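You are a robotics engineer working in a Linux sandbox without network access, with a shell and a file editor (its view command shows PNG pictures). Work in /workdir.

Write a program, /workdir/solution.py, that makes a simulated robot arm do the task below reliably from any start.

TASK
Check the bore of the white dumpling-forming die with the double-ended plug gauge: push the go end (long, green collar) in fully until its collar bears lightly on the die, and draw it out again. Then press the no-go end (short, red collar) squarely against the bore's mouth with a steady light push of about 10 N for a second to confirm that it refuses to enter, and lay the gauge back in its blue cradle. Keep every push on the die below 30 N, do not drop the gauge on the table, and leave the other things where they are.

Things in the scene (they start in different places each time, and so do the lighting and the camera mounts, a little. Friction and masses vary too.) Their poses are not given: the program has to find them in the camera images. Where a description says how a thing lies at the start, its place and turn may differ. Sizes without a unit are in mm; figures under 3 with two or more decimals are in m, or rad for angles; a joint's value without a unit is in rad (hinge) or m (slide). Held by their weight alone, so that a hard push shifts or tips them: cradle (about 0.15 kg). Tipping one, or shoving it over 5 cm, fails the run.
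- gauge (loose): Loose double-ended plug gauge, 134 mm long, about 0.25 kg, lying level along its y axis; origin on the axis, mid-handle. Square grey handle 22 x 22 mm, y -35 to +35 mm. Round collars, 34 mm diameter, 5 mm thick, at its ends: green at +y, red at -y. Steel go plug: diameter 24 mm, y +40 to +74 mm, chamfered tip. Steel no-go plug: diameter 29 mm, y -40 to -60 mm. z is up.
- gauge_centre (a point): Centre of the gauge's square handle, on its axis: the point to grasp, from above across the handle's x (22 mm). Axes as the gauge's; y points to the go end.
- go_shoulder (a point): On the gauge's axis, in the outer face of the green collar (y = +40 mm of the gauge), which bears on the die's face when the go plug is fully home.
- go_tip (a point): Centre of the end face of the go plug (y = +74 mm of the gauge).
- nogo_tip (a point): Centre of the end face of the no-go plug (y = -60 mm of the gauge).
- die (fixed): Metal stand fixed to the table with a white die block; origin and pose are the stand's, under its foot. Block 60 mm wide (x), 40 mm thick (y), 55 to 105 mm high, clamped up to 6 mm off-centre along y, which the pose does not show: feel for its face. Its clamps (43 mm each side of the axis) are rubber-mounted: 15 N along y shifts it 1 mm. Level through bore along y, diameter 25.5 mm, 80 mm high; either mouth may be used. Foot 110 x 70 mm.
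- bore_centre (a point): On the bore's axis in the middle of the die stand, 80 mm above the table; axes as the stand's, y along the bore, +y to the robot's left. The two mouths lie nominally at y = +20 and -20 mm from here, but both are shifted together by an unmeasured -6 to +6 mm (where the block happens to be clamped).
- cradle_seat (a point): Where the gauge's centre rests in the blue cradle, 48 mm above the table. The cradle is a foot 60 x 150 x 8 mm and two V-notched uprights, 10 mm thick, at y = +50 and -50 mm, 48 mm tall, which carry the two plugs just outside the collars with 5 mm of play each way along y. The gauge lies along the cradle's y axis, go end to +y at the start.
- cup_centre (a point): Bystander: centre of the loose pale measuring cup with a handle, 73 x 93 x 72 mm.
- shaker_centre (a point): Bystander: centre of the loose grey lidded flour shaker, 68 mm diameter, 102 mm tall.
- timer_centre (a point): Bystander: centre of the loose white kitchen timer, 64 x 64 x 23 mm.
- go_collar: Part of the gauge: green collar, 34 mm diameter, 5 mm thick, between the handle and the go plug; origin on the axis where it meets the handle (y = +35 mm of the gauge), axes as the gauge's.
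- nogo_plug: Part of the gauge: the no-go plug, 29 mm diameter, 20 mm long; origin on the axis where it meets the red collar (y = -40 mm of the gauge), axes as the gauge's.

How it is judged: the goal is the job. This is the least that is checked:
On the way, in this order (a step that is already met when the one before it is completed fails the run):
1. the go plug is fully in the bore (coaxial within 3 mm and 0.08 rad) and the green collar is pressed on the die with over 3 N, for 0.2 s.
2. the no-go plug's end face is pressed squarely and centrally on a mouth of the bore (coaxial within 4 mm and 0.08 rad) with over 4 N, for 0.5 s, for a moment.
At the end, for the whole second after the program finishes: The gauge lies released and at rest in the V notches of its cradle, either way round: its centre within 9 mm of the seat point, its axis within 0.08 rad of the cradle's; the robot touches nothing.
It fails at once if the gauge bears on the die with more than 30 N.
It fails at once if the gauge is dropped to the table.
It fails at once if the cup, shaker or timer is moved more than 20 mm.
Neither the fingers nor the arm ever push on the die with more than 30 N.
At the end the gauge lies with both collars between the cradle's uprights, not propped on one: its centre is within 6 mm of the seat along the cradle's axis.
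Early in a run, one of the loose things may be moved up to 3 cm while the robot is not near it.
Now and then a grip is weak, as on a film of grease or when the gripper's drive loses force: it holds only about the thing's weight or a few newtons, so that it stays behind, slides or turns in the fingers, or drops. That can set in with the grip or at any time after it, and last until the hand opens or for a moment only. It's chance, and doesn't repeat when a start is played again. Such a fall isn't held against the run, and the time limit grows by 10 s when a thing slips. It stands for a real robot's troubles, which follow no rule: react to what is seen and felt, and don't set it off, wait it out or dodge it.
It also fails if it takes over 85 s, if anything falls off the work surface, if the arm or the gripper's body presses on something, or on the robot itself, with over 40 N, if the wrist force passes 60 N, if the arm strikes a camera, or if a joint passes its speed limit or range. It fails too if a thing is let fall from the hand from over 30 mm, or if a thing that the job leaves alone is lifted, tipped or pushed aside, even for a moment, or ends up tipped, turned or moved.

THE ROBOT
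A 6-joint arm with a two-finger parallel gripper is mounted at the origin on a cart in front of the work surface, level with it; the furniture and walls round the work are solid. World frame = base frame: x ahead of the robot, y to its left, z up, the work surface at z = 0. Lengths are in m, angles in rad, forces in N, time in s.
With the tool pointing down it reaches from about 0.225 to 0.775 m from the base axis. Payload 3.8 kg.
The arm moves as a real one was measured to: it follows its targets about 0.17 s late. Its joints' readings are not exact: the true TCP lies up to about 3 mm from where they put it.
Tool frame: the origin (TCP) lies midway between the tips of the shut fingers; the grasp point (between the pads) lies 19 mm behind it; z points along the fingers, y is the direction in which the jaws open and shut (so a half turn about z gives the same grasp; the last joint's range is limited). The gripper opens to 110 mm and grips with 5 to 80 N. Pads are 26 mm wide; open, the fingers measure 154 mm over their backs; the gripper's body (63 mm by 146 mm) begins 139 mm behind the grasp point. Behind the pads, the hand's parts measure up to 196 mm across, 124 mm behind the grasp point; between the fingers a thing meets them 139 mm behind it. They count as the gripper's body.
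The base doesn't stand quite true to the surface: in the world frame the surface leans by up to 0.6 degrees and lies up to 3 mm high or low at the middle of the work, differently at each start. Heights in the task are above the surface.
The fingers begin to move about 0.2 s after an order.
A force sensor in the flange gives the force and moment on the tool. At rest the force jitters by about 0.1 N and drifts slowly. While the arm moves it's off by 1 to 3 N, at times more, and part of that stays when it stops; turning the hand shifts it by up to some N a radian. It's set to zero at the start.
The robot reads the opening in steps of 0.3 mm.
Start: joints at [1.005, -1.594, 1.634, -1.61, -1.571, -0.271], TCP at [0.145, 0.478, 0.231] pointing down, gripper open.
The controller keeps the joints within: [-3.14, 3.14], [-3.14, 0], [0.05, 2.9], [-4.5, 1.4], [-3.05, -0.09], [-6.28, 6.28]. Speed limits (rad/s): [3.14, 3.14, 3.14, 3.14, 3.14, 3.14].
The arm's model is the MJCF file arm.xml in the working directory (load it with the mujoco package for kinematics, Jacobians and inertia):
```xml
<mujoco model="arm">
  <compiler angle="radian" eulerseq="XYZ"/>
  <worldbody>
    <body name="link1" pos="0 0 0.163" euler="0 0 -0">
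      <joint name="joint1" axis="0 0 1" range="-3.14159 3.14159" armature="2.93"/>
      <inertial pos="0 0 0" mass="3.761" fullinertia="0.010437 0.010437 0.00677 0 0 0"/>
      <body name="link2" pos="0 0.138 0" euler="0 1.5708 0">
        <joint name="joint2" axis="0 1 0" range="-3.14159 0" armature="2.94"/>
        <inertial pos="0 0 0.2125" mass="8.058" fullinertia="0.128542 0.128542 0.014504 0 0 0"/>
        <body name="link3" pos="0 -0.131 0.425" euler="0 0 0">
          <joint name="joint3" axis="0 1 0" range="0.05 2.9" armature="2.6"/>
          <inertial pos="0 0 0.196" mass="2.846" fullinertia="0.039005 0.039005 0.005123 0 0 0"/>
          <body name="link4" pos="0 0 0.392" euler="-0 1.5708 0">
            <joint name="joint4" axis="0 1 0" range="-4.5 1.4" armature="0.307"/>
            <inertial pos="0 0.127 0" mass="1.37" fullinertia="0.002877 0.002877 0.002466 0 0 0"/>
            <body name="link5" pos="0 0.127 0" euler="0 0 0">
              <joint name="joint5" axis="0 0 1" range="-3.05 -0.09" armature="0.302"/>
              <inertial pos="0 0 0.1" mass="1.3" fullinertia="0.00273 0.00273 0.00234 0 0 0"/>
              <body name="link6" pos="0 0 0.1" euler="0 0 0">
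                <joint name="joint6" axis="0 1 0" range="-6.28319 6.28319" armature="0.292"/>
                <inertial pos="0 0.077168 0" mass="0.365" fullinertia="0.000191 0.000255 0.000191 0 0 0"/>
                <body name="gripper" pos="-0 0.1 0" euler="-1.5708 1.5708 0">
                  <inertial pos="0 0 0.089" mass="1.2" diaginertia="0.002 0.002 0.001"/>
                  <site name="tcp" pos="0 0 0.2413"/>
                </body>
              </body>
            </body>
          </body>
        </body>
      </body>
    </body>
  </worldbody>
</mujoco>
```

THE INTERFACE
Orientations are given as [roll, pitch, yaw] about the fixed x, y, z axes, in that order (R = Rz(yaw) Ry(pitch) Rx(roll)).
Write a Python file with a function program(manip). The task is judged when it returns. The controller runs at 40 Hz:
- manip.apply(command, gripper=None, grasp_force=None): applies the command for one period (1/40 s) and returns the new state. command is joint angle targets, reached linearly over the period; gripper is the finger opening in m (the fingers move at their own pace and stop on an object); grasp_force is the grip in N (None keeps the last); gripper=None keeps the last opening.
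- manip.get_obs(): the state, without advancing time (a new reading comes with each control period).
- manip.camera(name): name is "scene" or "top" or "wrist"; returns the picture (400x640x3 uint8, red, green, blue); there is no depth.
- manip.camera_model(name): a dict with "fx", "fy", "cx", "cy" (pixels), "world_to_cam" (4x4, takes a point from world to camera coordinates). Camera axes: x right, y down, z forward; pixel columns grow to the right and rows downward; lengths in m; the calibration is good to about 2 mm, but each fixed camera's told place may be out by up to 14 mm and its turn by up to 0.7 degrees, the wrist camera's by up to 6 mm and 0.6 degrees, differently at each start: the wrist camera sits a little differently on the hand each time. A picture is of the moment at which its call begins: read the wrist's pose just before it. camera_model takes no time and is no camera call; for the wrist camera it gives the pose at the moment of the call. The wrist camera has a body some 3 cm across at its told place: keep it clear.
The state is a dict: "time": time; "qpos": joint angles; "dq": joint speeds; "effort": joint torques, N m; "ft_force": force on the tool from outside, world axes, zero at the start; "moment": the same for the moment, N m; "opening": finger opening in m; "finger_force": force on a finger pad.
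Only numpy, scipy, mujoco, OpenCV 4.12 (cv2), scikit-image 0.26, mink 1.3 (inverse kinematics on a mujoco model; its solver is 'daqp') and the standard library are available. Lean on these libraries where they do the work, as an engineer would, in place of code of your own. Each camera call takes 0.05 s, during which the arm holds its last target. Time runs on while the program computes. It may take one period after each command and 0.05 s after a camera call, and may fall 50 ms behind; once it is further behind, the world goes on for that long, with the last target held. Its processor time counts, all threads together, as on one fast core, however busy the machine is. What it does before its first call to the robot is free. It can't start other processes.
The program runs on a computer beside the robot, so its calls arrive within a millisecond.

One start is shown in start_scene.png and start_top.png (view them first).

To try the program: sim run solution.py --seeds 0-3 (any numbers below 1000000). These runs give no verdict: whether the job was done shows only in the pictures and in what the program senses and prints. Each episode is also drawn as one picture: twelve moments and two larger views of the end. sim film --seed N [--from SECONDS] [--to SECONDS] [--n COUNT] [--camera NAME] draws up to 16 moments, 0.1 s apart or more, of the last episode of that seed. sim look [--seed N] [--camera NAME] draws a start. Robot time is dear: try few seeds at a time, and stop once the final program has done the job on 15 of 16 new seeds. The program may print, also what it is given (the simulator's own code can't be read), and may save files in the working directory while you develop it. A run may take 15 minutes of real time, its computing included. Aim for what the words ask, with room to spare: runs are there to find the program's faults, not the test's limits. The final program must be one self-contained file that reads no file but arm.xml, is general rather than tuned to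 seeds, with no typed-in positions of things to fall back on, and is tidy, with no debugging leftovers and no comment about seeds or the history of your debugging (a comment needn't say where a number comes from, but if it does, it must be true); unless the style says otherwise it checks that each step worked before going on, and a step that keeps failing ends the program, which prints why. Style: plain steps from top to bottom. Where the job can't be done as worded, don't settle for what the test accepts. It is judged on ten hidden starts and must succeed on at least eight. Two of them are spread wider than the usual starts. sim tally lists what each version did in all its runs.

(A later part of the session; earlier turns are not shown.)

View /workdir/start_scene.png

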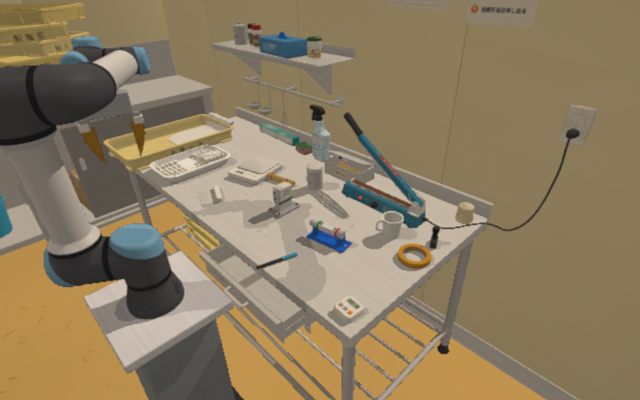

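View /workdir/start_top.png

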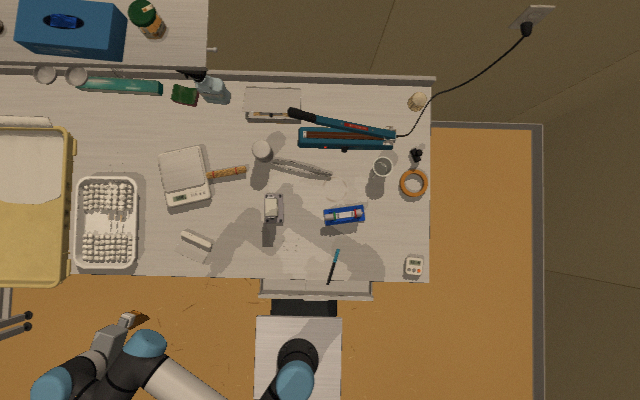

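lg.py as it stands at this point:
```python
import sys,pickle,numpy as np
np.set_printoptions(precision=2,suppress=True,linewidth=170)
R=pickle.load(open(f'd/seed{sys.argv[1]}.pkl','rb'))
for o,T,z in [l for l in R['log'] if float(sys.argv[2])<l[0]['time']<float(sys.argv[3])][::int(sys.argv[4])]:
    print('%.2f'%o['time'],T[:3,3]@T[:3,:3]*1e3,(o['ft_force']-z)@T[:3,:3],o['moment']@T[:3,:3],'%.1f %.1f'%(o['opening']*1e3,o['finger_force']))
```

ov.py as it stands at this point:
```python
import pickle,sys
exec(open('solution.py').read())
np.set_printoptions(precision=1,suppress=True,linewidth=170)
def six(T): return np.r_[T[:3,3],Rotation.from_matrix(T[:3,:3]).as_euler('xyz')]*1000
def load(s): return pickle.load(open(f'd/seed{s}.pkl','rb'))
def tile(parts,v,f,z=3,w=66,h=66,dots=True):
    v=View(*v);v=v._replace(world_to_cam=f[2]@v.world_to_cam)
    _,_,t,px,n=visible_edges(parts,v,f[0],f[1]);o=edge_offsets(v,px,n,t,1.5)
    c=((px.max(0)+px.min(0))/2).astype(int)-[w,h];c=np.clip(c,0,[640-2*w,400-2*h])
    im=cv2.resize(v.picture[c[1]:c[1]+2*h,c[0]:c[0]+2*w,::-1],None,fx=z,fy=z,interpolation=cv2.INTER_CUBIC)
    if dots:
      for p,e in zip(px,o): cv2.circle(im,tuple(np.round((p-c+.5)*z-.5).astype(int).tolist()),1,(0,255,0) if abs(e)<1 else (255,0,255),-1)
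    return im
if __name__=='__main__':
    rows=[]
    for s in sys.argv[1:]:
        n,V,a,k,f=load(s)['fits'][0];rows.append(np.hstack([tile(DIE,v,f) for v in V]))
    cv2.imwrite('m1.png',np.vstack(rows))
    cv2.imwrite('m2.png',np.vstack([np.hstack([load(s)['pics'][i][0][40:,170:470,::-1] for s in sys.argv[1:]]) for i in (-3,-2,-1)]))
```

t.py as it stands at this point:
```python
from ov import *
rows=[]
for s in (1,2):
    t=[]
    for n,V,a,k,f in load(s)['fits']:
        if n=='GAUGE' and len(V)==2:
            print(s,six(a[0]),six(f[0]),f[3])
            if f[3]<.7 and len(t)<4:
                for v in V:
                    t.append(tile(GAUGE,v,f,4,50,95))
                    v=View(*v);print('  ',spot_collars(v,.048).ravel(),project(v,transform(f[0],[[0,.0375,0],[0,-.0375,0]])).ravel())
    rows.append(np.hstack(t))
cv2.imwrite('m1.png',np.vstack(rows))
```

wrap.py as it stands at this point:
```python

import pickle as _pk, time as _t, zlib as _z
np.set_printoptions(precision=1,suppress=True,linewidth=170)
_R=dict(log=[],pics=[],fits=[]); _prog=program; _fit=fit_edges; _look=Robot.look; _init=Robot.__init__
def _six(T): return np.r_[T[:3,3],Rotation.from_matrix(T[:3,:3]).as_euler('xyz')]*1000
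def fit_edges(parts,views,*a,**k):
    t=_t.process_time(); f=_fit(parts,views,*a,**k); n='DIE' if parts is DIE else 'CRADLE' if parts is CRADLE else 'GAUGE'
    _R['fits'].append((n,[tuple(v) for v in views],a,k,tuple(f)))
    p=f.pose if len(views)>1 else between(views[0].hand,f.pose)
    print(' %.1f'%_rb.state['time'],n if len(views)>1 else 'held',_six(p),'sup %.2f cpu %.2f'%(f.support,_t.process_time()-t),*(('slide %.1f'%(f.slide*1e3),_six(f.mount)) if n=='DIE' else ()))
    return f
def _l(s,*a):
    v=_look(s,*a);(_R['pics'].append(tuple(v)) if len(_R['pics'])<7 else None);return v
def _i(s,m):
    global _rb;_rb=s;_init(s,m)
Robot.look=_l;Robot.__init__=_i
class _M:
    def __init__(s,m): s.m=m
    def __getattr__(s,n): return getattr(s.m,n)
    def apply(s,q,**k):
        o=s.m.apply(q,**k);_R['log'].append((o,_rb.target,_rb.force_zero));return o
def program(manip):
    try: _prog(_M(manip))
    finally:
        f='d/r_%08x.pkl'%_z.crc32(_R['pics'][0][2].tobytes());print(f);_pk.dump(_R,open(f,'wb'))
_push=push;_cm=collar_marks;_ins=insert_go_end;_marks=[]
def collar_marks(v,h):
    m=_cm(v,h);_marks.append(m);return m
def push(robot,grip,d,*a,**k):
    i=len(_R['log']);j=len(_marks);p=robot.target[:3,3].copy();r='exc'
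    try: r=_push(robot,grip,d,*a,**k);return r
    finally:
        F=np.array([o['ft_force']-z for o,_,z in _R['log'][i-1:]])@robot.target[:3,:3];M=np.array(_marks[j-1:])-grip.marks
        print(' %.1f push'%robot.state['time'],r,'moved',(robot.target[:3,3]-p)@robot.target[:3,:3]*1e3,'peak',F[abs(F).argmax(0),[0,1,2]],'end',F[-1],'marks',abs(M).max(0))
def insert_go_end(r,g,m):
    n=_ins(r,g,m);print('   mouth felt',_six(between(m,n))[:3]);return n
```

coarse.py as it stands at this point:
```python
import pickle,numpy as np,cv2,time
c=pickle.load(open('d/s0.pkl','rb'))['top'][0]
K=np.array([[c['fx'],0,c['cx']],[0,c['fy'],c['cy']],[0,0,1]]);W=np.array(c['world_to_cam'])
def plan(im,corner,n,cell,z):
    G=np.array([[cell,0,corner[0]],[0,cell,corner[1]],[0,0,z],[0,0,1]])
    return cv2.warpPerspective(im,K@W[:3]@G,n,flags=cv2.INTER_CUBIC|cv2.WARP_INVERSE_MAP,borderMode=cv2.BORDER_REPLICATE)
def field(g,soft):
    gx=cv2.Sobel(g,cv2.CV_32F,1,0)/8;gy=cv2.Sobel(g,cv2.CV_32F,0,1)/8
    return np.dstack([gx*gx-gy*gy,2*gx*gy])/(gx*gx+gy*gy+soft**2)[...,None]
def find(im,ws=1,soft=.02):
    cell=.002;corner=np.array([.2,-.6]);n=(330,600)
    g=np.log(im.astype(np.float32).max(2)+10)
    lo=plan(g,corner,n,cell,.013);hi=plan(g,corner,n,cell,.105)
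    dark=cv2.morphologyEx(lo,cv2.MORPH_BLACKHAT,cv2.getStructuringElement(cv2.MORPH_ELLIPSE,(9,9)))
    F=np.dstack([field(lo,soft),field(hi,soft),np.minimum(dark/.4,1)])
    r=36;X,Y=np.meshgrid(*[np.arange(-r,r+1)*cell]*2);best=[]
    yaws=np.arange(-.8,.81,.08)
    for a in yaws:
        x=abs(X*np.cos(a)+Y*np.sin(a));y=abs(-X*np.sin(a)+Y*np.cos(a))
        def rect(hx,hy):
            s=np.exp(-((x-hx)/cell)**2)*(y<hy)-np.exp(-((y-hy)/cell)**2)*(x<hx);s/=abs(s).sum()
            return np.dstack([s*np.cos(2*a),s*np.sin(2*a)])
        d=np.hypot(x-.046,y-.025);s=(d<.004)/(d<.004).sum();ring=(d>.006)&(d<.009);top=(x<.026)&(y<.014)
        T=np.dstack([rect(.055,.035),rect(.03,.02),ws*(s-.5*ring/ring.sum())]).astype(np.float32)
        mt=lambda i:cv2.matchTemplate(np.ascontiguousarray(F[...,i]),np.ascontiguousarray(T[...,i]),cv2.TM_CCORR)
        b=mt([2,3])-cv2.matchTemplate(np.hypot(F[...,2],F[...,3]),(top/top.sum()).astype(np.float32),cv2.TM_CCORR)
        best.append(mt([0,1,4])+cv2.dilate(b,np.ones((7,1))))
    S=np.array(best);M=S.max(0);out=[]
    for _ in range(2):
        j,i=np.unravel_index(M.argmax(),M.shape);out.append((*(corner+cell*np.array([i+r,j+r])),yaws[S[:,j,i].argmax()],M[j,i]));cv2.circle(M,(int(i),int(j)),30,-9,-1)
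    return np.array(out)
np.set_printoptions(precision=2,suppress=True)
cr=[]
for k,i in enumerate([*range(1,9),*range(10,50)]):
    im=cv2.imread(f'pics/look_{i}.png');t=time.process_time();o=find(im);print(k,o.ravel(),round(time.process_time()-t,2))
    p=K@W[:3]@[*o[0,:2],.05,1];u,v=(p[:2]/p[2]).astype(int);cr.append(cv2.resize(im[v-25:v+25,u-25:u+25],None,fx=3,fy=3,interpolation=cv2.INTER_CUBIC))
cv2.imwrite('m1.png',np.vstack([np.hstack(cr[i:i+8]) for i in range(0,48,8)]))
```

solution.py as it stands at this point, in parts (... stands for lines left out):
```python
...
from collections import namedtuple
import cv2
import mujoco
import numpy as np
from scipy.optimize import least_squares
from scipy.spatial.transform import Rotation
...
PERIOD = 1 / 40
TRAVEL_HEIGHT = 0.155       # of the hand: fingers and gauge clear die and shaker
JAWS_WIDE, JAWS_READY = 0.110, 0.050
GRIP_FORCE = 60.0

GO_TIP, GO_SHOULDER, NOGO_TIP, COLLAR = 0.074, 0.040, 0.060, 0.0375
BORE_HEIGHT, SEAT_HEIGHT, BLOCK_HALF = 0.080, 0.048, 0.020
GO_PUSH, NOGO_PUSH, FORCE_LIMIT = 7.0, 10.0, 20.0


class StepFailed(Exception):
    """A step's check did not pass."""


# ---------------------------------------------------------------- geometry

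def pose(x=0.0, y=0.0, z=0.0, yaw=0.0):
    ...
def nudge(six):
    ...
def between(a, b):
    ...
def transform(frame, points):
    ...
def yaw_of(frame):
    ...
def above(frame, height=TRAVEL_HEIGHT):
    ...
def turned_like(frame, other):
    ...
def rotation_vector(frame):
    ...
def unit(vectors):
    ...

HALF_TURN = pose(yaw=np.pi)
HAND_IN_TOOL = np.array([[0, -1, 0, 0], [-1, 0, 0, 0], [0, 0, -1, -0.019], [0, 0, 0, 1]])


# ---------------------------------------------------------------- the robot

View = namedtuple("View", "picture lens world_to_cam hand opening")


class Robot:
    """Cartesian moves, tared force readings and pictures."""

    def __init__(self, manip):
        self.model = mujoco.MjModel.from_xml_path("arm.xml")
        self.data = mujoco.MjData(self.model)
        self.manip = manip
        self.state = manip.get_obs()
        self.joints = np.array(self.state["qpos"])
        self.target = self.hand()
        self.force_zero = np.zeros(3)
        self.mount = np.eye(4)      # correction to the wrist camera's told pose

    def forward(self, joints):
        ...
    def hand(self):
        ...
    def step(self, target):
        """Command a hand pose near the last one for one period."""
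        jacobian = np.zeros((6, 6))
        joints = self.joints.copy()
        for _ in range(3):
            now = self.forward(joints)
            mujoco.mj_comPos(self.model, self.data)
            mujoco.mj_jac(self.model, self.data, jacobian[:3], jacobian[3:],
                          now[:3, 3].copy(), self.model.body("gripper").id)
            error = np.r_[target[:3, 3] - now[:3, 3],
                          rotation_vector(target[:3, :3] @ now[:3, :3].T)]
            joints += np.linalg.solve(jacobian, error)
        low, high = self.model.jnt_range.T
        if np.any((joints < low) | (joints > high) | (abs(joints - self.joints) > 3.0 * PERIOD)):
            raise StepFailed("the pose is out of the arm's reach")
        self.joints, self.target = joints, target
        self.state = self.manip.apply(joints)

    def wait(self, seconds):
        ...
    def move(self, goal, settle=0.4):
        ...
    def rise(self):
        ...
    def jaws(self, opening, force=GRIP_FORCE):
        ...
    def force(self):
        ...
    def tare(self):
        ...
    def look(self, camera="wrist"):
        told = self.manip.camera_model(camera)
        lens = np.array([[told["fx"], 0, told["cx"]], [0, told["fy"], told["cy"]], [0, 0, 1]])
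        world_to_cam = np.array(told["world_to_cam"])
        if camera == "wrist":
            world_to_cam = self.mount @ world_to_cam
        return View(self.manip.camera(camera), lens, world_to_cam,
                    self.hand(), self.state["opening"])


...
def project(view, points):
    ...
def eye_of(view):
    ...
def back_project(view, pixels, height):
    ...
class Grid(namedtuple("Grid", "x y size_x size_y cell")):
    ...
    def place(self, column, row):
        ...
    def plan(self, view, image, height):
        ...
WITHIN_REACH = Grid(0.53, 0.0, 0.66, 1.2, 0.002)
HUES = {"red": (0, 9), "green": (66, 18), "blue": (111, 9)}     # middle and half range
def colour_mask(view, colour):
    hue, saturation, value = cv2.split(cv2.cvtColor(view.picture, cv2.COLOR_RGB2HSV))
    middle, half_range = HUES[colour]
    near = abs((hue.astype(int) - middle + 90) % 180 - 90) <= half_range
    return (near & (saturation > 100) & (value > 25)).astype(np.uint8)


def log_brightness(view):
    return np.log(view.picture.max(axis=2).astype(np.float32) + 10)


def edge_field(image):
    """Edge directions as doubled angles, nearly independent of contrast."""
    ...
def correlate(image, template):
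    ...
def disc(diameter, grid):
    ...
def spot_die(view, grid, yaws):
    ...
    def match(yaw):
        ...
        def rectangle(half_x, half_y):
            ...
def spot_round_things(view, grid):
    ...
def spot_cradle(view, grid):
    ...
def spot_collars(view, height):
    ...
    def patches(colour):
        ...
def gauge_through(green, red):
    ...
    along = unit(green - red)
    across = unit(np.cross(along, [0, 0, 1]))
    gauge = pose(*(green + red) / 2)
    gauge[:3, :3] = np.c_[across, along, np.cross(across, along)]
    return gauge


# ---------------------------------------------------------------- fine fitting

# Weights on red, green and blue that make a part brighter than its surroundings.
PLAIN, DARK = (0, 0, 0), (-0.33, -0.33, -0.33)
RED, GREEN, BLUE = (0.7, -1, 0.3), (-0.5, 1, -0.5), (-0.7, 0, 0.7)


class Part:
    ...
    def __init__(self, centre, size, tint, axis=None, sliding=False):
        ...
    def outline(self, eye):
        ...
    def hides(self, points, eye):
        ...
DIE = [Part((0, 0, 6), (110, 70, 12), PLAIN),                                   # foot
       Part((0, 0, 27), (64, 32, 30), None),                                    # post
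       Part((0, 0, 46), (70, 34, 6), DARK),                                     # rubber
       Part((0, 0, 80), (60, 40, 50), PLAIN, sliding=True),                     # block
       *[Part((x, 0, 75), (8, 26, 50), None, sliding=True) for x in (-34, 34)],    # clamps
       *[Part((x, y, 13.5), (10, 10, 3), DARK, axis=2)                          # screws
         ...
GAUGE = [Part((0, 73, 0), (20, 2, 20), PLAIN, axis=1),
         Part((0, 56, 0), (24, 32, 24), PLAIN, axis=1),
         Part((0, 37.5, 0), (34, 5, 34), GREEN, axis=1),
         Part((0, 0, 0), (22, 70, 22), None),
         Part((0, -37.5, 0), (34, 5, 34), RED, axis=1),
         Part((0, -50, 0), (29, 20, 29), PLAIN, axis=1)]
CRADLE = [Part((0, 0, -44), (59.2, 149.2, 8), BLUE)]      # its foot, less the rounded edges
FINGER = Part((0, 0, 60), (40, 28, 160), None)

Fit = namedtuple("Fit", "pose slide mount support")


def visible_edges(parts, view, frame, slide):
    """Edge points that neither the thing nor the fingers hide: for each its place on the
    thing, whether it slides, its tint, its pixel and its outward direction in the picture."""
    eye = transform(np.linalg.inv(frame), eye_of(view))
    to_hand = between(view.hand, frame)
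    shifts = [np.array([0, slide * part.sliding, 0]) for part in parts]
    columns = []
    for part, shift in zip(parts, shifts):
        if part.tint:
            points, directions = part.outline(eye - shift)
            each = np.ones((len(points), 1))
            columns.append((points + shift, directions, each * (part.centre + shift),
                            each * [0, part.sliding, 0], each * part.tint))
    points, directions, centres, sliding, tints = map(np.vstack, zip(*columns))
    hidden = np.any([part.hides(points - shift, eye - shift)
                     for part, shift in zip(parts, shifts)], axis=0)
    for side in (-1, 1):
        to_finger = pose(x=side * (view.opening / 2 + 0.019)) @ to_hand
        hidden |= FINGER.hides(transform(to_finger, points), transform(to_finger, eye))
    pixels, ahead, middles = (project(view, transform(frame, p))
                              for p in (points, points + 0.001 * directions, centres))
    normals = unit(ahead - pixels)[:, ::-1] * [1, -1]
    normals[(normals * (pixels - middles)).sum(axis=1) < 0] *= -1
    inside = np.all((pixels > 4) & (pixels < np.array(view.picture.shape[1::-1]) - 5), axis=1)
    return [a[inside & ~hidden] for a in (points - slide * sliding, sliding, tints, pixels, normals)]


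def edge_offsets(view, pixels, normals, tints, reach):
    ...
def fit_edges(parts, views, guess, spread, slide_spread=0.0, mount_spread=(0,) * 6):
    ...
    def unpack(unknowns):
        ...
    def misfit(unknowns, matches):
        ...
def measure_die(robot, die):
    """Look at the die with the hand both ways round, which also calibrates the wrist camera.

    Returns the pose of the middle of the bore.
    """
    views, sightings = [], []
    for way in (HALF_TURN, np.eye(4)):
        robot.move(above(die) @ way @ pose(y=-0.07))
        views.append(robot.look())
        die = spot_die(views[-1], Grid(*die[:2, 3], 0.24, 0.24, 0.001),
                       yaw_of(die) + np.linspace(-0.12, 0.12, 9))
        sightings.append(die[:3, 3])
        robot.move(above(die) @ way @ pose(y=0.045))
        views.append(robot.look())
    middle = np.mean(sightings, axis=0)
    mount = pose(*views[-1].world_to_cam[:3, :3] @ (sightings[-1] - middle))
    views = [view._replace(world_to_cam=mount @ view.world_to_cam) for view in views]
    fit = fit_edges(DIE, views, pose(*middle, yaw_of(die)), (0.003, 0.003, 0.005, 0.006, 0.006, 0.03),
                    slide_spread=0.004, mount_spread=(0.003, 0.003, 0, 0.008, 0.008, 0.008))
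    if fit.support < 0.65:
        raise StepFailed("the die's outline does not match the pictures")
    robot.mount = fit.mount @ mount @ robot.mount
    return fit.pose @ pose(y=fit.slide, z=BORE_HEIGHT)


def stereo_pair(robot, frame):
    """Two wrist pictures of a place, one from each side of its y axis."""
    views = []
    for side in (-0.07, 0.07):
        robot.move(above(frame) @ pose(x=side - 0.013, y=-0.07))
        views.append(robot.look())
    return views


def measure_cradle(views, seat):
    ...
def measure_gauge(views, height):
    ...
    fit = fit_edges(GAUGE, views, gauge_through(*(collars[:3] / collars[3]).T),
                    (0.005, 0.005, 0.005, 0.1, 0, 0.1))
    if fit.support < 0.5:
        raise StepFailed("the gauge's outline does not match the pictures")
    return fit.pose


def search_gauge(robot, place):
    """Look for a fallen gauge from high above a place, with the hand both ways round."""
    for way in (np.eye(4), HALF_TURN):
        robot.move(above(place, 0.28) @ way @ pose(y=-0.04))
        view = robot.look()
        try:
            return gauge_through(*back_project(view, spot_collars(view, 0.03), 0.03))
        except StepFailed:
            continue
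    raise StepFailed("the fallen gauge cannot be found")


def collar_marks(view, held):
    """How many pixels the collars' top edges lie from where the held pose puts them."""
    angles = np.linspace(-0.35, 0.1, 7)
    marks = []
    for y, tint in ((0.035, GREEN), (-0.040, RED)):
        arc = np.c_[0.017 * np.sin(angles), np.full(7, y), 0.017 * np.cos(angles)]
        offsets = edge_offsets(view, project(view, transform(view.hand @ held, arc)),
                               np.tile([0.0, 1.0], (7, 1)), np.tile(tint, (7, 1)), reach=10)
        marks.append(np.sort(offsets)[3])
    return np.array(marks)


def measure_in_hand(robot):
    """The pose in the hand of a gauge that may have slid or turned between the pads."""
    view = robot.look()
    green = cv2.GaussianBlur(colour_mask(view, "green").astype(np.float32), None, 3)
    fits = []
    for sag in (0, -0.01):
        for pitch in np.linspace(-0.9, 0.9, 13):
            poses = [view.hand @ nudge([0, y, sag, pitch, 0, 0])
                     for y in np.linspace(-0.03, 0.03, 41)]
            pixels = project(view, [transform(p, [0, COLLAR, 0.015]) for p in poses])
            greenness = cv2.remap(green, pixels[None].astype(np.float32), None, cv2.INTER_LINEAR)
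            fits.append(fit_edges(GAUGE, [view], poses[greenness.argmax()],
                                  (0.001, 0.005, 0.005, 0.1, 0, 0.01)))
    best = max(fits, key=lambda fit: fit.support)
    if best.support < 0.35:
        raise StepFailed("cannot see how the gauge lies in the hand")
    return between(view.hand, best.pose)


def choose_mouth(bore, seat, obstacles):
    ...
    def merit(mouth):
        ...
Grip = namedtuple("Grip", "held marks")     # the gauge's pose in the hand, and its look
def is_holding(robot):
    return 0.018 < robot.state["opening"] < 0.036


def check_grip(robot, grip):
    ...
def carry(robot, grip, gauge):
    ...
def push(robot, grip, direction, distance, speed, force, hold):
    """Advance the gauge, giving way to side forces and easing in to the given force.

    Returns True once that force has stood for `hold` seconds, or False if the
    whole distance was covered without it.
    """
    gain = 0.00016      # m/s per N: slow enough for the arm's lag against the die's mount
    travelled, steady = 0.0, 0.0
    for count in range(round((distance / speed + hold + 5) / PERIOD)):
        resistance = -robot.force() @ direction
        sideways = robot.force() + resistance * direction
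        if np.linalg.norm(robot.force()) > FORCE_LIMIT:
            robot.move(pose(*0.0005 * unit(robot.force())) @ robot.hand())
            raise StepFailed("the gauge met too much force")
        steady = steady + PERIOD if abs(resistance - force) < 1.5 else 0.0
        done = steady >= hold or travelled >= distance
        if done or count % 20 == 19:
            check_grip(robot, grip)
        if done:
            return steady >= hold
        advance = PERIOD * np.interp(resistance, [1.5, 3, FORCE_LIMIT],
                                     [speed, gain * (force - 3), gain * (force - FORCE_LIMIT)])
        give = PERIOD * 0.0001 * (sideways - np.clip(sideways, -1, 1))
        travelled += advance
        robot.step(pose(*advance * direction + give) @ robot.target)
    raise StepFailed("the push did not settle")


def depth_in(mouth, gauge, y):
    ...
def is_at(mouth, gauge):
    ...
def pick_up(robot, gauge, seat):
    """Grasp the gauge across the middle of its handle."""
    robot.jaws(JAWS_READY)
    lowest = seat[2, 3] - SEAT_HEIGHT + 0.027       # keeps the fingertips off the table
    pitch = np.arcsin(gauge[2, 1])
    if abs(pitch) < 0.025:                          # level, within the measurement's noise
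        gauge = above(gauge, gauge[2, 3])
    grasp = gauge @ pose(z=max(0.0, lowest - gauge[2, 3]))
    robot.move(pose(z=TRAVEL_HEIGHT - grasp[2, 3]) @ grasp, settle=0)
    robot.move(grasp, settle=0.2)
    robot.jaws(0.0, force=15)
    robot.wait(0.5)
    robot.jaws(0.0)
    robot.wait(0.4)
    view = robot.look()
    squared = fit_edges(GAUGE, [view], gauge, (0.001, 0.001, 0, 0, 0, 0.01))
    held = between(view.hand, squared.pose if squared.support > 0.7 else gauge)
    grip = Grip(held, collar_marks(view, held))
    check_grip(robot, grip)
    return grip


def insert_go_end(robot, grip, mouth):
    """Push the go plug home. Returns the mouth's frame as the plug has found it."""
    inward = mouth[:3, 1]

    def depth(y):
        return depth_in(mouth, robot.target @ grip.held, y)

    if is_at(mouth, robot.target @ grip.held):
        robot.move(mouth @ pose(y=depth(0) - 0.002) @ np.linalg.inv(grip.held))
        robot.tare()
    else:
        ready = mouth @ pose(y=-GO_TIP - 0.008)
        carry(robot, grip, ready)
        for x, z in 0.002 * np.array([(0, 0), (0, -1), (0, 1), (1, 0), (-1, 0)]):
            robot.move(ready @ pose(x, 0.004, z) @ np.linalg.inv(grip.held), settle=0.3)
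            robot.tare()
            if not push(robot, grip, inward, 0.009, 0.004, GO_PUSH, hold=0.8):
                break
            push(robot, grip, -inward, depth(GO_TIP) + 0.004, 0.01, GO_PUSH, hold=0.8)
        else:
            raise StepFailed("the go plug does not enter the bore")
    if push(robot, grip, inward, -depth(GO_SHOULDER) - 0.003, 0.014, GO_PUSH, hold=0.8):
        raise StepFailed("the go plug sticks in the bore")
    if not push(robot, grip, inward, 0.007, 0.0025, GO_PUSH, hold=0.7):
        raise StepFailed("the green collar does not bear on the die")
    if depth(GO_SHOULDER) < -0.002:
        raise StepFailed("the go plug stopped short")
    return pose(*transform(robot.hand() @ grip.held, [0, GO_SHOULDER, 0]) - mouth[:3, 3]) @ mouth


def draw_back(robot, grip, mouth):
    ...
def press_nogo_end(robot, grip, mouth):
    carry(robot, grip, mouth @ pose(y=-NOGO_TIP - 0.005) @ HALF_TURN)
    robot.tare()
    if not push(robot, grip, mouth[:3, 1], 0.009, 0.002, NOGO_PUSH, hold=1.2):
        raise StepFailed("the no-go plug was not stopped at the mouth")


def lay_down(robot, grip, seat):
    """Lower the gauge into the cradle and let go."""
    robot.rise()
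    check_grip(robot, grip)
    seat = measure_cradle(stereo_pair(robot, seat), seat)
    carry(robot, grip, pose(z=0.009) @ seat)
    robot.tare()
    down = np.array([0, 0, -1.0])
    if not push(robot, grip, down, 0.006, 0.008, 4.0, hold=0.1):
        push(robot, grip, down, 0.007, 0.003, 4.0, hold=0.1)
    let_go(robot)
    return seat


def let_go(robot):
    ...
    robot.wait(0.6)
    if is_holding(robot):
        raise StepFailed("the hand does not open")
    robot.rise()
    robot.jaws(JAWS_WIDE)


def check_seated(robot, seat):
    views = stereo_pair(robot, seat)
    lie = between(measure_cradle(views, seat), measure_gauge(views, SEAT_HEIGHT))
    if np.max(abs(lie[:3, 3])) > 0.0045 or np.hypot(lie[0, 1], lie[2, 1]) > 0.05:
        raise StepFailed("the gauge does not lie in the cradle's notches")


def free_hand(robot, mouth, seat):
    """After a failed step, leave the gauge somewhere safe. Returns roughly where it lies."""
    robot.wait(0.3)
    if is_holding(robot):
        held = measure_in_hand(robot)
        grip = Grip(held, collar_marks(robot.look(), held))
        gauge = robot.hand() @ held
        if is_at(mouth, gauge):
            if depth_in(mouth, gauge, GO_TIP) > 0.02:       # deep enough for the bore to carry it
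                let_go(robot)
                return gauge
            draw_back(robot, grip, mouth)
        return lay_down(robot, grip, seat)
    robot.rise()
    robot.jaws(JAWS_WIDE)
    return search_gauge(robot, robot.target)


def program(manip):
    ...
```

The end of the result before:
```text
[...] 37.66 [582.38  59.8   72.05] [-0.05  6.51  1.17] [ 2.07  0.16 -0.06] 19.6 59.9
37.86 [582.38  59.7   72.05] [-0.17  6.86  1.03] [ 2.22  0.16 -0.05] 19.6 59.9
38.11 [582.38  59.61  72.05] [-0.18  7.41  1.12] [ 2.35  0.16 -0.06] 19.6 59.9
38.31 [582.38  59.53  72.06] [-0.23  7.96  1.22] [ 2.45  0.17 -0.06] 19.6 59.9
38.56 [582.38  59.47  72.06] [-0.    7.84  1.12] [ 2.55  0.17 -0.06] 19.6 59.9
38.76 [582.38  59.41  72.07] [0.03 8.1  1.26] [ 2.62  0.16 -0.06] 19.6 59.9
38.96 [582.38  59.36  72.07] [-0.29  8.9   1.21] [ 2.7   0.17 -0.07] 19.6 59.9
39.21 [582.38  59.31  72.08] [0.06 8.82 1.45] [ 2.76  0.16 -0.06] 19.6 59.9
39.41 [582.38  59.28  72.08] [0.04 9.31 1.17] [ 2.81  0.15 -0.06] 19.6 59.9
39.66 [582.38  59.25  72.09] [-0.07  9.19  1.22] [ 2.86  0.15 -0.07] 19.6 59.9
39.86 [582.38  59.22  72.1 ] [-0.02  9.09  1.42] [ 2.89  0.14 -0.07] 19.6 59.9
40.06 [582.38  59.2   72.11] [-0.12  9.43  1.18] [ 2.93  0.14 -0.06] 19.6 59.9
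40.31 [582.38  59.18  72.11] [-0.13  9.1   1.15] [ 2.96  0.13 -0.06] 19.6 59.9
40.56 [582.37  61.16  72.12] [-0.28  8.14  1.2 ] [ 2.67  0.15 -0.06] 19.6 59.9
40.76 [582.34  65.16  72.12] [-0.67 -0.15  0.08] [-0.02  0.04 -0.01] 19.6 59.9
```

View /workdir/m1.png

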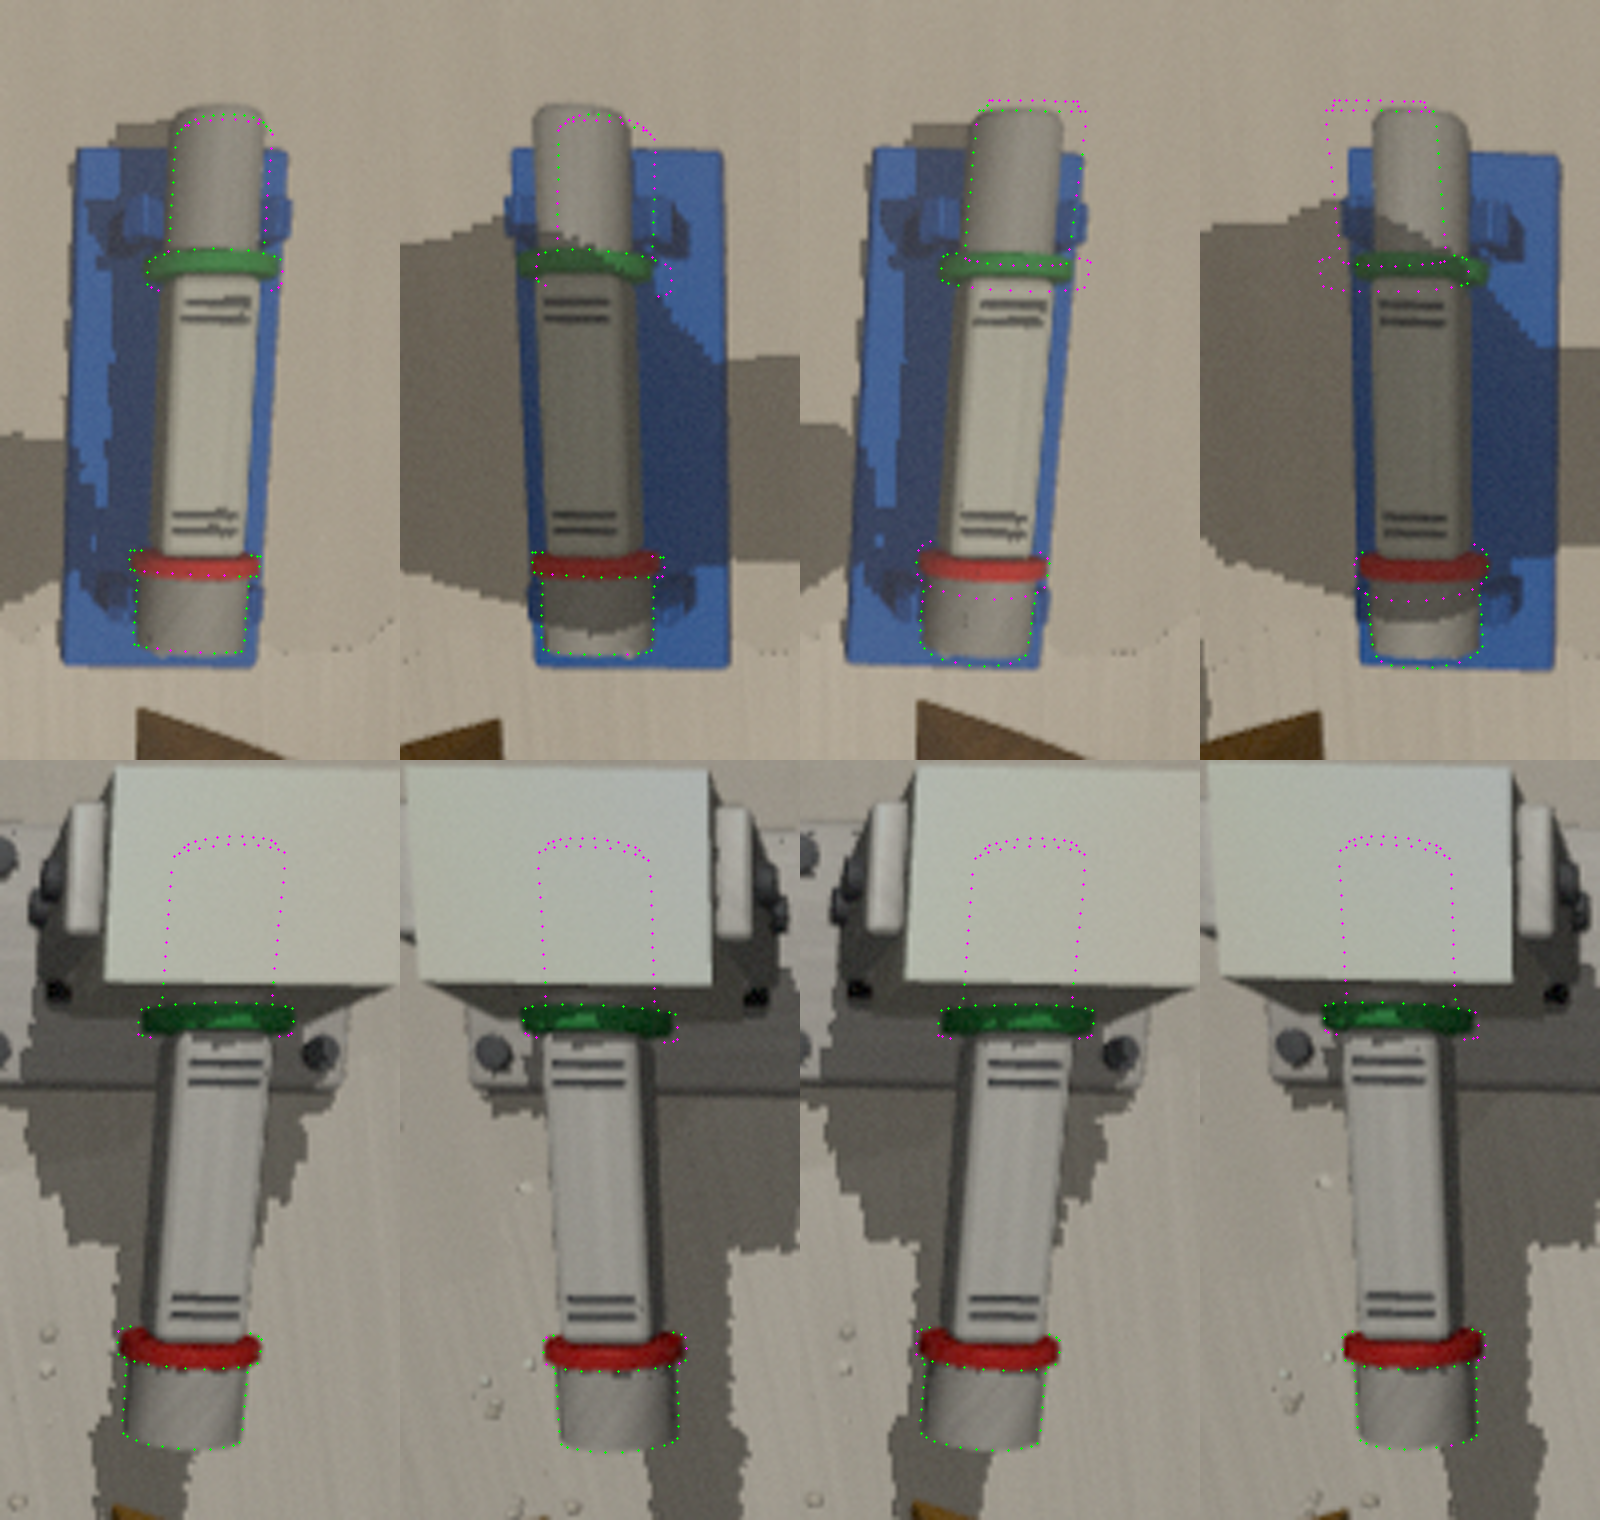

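```bash
cd /workdir; python lg.py 2 12 30 1 | awk '{k=$(NF-1)" "$NF; if(k!=p)print $1,k; p=k}' | tr '\n' ';'; cp solution.py v1.py
python - <<'E'
s=open('solution.py').read()
def rep(a,b):
    global s
    assert s.count(a)==1,a
    s=s.replace(a,b)
def block(a,b,new):
    global s
    i=s.index(a);j=s.index(b,i);s=s[:i]+new+s[j:]
rep('"picture lens world_to_cam hand opening"','"picture lens world_to_cam hand opening bore"')
rep("camera's told pose\n","camera's told pose\n        self.bore = None            # once known, pictures allow for what the die hides\n")
rep('self.hand(), self.state["opening"])','self.hand(), self.state["opening"], self.bore)')
block("HUES = ","def log_br",'''# Middle hue, half range of hue and least saturation.
COLOURS = {"red": (0, 9, 100), "green": (66, 22, 60), "blue": (111, 9, 90)}


def colour_mask(view, colour):
    hue, saturation, value = cv2.split(cv2.cvtColor(view.picture, cv2.COLOR_RGB2HSV))
    middle, half_range, least_saturation = COLOURS[colour]
    near = abs((hue.astype(int) - middle + 90) % 180 - 90) <= half_range
    return (near & (saturation > least_saturation) & (value > 25)).astype(np.uint8)


''')
rep("FINGER = Part((0, 0, 60), (40, 28, 160), None)\n","FINGER = Part((0, 0, 60), (40, 28, 160), None)\nBLOCK = Part((0, 0, 0), (60, 40, 50), None)\n")
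block("    for side in (-1, 1):\n        to_finger","    pixels, ahead",'''    screens = [(FINGER, view.hand @ pose(x=side * (view.opening / 2 + 0.019))) for side in (-1, 1)]
    if view.bore is not None:
        screens.append((BLOCK, view.bore))
    for screen, place in screens:
        to_screen = between(place, frame)
        hidden |= screen.hides(transform(to_screen, points), transform(to_screen, eye))
''')
rep("    to_hand = between(view.hand, frame)\n","")
block('    """Edge points that neither','    eye = transform','''    """The edge points that nothing hides: for each its place on the thing, the way it
    slides, its tint, its pixel and its outward direction in the picture."""
''')
rep("    return fit.pose @ pose(y=fit.slide, z=BORE_HEIGHT)","    robot.bore = fit.pose @ pose(y=fit.slide, z=BORE_HEIGHT)\n    return robot.bore")
block("def stereo_pair","def search_gauge",'''def side_views(robot, frame, sides=(-0.07, 0.07)):
    """Wrist pictures of a place, taken from beside its y axis."""
    views = []
    for side in sides:
        robot.move(above(frame) @ pose(x=side - 0.013, y=-0.07))
        views.append(robot.look())
    return views


def measure_cradle(views, seat):
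    """The seat's pose. A single picture leaves its height as given."""
    spotted = spot_cradle(views[0], Grid(*seat[:2, 3], 0.36, 0.36, 0.002))
    height_spread = 0.005 if len(views) > 1 else 0
    fit = fit_edges(CRADLE, views, above(turned_like(spotted, seat), seat[2, 3]),
                    (0.005, 0.005, height_spread, 0, 0, 0.05))
    if fit.support < 0.55:
        raise StepFailed("the cradle's outline does not match the pictures")
    return fit.pose


def measure_gauge(views, height):
    """The pose of the gauge lying at about this height, from two pictures."""
    collars = cv2.triangulatePoints(*[view.lens @ view.world_to_cam[:3] for view in views],
                                    *[spot_collars(view, height).T for view in views])
    green, red = (collars[:3] / collars[3]).T
    rough = gauge_through(green, red)
    guesses = [rough] + [spot_gauge(view, z) for view in views for z in (green[2], red[2])]
    fit = max((fit_edges(GAUGE, views, guess, (0.005, 0.005, 0.005, 0.1, 0, 0.1))
               for guess in guesses), key=lambda fit: fit.support)
    if fit.support < 0.55:
        raise StepFailed("the gauge's outline does not match the pictures")
    return fit.pose


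''')
rep("return gauge_through(*back_project(view, spot_collars(view, 0.03), 0.03))","return spot_gauge(robot.look(), 0.03)")
rep("        view = robot.look()\n        try:","        try:")
rep("# ---------------------------------------------------------------- fine",'''def spot_gauge(view, height):
    """The rough pose of a gauge lying level at this height."""
    return gauge_through(*back_project(view, spot_collars(view, height), height))


# ---------------------------------------------------------------- fine''')
rep('''    angles = np.linspace(-0.35, 0.1, 7)
''','''    shadowless = view._replace(picture=300.0 * view.picture / (view.picture.sum(2)[..., None] + 10))
    angles = np.linspace(-0.45, 0.15, 7)
''')
rep("offsets = edge_offsets(view, project(view, transform(view.hand @ held","offsets = edge_offsets(shadowless, project(view, transform(view.hand @ held")
rep("def measure_in_hand(robot):","def measure_in_hand(robot, sags, pitches):")
rep("for sag in (0, -0.01):","for sag in sags:");rep("for pitch in np.linspace(-0.9, 0.9, 13):","for pitch in pitches:")
rep("0.018 < robot.state","0.012 < robot.state")
block("    gain = 0.00016","    travelled, steady","")
block("        advance = PERIOD * np.interp","        give =",'''        advance = speed * PERIOD
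        if resistance > 1.5:        # in contact: allow for the travel the arm has yet to make
            lag = (robot.target - robot.hand())[:3, 3] @ direction
            advance = min(advance, 0.3 * ((force - resistance) / CONTACT_STIFFNESS - lag))
''')
rep("= 7.0, 10.0, 20.0\n","= 7.0, 10.0, 20.0\nCONTACT_STIFFNESS = 11e3    # N/m: the die's mount in series with the fingers, rounded up\n")
rep('''        ready = mouth @ pose(y=-GO_TIP - 0.008)
''','''        ready = mouth @ pose(y=-GO_TIP - 0.005)
''')
rep('''            robot.move(ready @ pose(x, 0.004, z) @ np.linalg.inv(grip.held), settle=0.3)
''','''            if x or z:
                robot.move(ready @ pose(x, 0, z) @ np.linalg.inv(grip.held))
''')
rep("inward, 0.009, 0.004, GO","inward, 0.010, 0.005, GO");rep("depth(GO_TIP) + 0.004","depth(GO_TIP) + 0.005")
rep("0.009, 0.002, NOGO","0.010, 0.004, NOGO");rep("0.007, 0.0025, GO","0.007, 0.003, GO")
rep("seat = measure_cradle(stereo_pair(robot, seat), seat)","seat = measure_cradle(side_views(robot, seat, sides=[0.08]), seat)")
block("def check_seated","def free_hand",'''def check_seated(robot, seat):
    views = side_views(robot, seat, sides=[0.0])
    seat = measure_cradle(views, seat)
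    fit = fit_edges(GAUGE, views, seat, (0.005, 0.005, 0, 0, 0, 0.1))
    lie = between(seat, fit.pose)
    if fit.support < 0.55 or np.hypot(*lie[:2, 3]) > 0.0052 or abs(yaw_of(lie)) > 0.04:
        raise StepFailed("the gauge does not lie in the cradle's notches")


''')
rep('''        held = measure_in_hand(robot)
''','''        if is_at(mouth, robot.target) and between(mouth, robot.target)[1, 1] > 0:
            held = measure_in_hand(robot, [0], [0])         # the bore keeps the go end level
        else:
            held = measure_in_hand(robot, [0, -0.01], np.linspace(-0.9, 0.9, 13))
''')
block("    robot.jaws(0.0, force=15)","    view = robot.look()",'''    for _ in range(3):
        robot.jaws(0.0, force=15)                   # meet the handle gently, then tighten
        robot.wait(0.5)
        robot.jaws(0.0)
        robot.wait(0.4)
        if robot.state["finger_force"] > 0.8 * GRIP_FORCE:
            break
        robot.jaws(JAWS_READY)
        robot.wait(0.6)
    else:
        raise StepFailed("the fingers do not reach their grip force")
''')
s=s.replace("stereo_pair","side_views")
open('solution.py','w').write(s)
w=open('wrap.py').read()
w=w.replace("m=_cm(v,h);","m=_cm(v,h);_R.setdefault('marks',[]).append((_rb.state['time'],m,v.picture[100:340,250:350].copy()));")
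w=w.replace("_R['log'][i-1:]","_R['log'][min(i,len(_R['log'])-1):]")
w=w.replace("    print(' %.1f'%_rb.state['time'],n if","    if n=='DIE' or n=='CRADLE' or a[1][2]==0: print(' %.1f'%_rb.state['time'],n if").replace("n if len(views)>1 else 'held'","n").replace("p=f.pose if len(views)>1 else","p=f.pose if a[1][0]>.001 else")
w+='''
_mg=measure_gauge;_mh=measure_in_hand
def measure_gauge(*a):
    g=_mg(*a);print('   gauge',_six(g),[round(float(f[4][3]),2) for f in _R['fits'][-5:]]);return g
def measure_in_hand(*a):
    i=len(_R['fits']);g=_mh(*a);print('   in hand',_six(g),max(f[4][3] for f in _R['fits'][i:]),_rb.state['finger_force']);return g
'''
open('wrap.py','w').write(w)
E
cat > t.py <<'E'
from ov import *
for s in (1,2,3,15,20,25):
    for n,V,a,k,f in load(s)['fits']:
        if n=='GAUGE' and len(V)==2:
            V=[View(*v,None) for v in V]
            try: print(s,six(measure_gauge(V,f[0][2,3])),np.ravel([spot_collars(v,.048) for v in V]))
            except StepFailed as e: print(s,e)
v=View(*load(1)['pics'][0],None);T=[]
for k,i in enumerate([*range(1,9),*range(10,50)]):
    im=cv2.imread(f'pics/look_{i}.png');v=v._replace(picture=im[...,::-1].copy())
    seat=spot_cradle(v,WITHIN_REACH);die=spot_die(v,WITHIN_REACH,np.linspace(-.4,.4,9));ob=spot_round_things(v,WITHIN_REACH);m=choose_mouth(die@pose(z=.08),seat,ob)
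    P=lambda p:tuple(project(v,p).astype(int).tolist())
    for o in ob: cv2.circle(im,P([*o[:2],.085]),4,(0,0,255),-1)
    cv2.line(im,P(m[:3,3]),P(transform(m,[0,-.14,0])),(0,160,0),2);cv2.line(im,P(transform(seat,[0,.1,0])),P(transform(seat,[0,-.1,0])),(0,255,255),1)
    T.append(im[125:285,200:450])
cv2.imwrite('m1.png',np.vstack([np.hstack(T[i:i+6]) for i in range(0,48,6)]))
E
python t.py
```

View /workdir/m1.png

```text
12.03 49.9 0.0;13.25 47.0 0.0;13.28 40.9 0.0;13.30 32.8 0.0;13.32 24.2 0.0;13.35 20.9 15.0;13.57 19.6 59.9;14.72 19.3 42.2;14.75 19.6 34.1;14.78 19.6 31.7;14.80 19.6 30.9;14.82 19.6 30.6;14.85 19.6 30.5;26.43 22.9 0.0;26.45 29.0 0.0;26.48 36.7 0.0;26.50 42.2 0.0;26.52 45.4 0.0;26.55 47.3 0.0;26.57 48.3 0.0;26.60 48.9 0.0;26.62 49.6 0.0;26.68 49.9 0.0;27.70 53.1 0.0;27.73 59.2 0.0;27.75 67.0 0.0;27.77 76.0 0.0;27.80 85.7 0.0;27.82 95.0 0.0;27.85 101.1 0.0;27.88 104.7 0.0;27.90 106.9 0.0;27.93 108.2 0.0;27.95 108.8 0.0;27.98 109.5 0.0;28.02 109.8 0.0;28.12 110.1 0.0;1 [548.1 193.1  47.3   4.5   0.1 -74. ] [402.  113.  396.5 187.5 264.  111.4 266.  185.5]
1 [548.8 192.5  47.6   1.4   0.  -65.8] [389.5  98.2 385.5 174.  250.5  96.4 253.5 172. ]
1 [548.8 192.5  47.7   2.5   0.  -65.6] [393.1 101.  387.3 176.7 254.5  99.5 255.5 174.5]
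1 [548.6 192.5  47.5   3.3   0.  -64.8] [392.1 100.5 388.  176.  253.5  98.9 256.5 174. ]
1 [552.6 192.2  47.7  -1.    0.  -73.7] [389.   98.1 386.5 173.9 250.4  96.5 254.5 171.8]
2 [ 529.3 -181.6   43.6    8.1   -0.  -355.3] [387.9 110.  383.4 183.7 251.5 106.5 254.1 180.2]
2 the gauge's outline does not match the pictures
2 the gauge's outline does not match the pictures
2 [ 530.4 -180.2   43.7    5.4   -0.  -336.3] [395.  101.5 390.4 175.6 258.   97.4 260.  172. ]
3 [ 449.4 -324.8   44.8    6.9   -0.  -274.6] [390.5  85.4 386.4 161.4 252.5  82.6 255.  158.5]
3 [ 449.6 -325.1   44.6    3.7    0.  -268.3] [392.   97.3 387.5 171.8 254.5  94.3 257.5 169. ]
15 [ 456.9 -282.5   44.7  -11.4   -0.  -141.2] [373.6 113.5 370.6 187.4 267.  111.  269.  185. ]
20 [482.1  63.5  48.6  11.   -0.  161.1] [387.   92.1 382.5 168.2 278.   90.2 279.  166. ]
25 [ 518.9 -206.6   49.    32.    -0.1  226.5] [386.  106.5 381.4 180.9 277.5 104.1 278.5 179.5]
```

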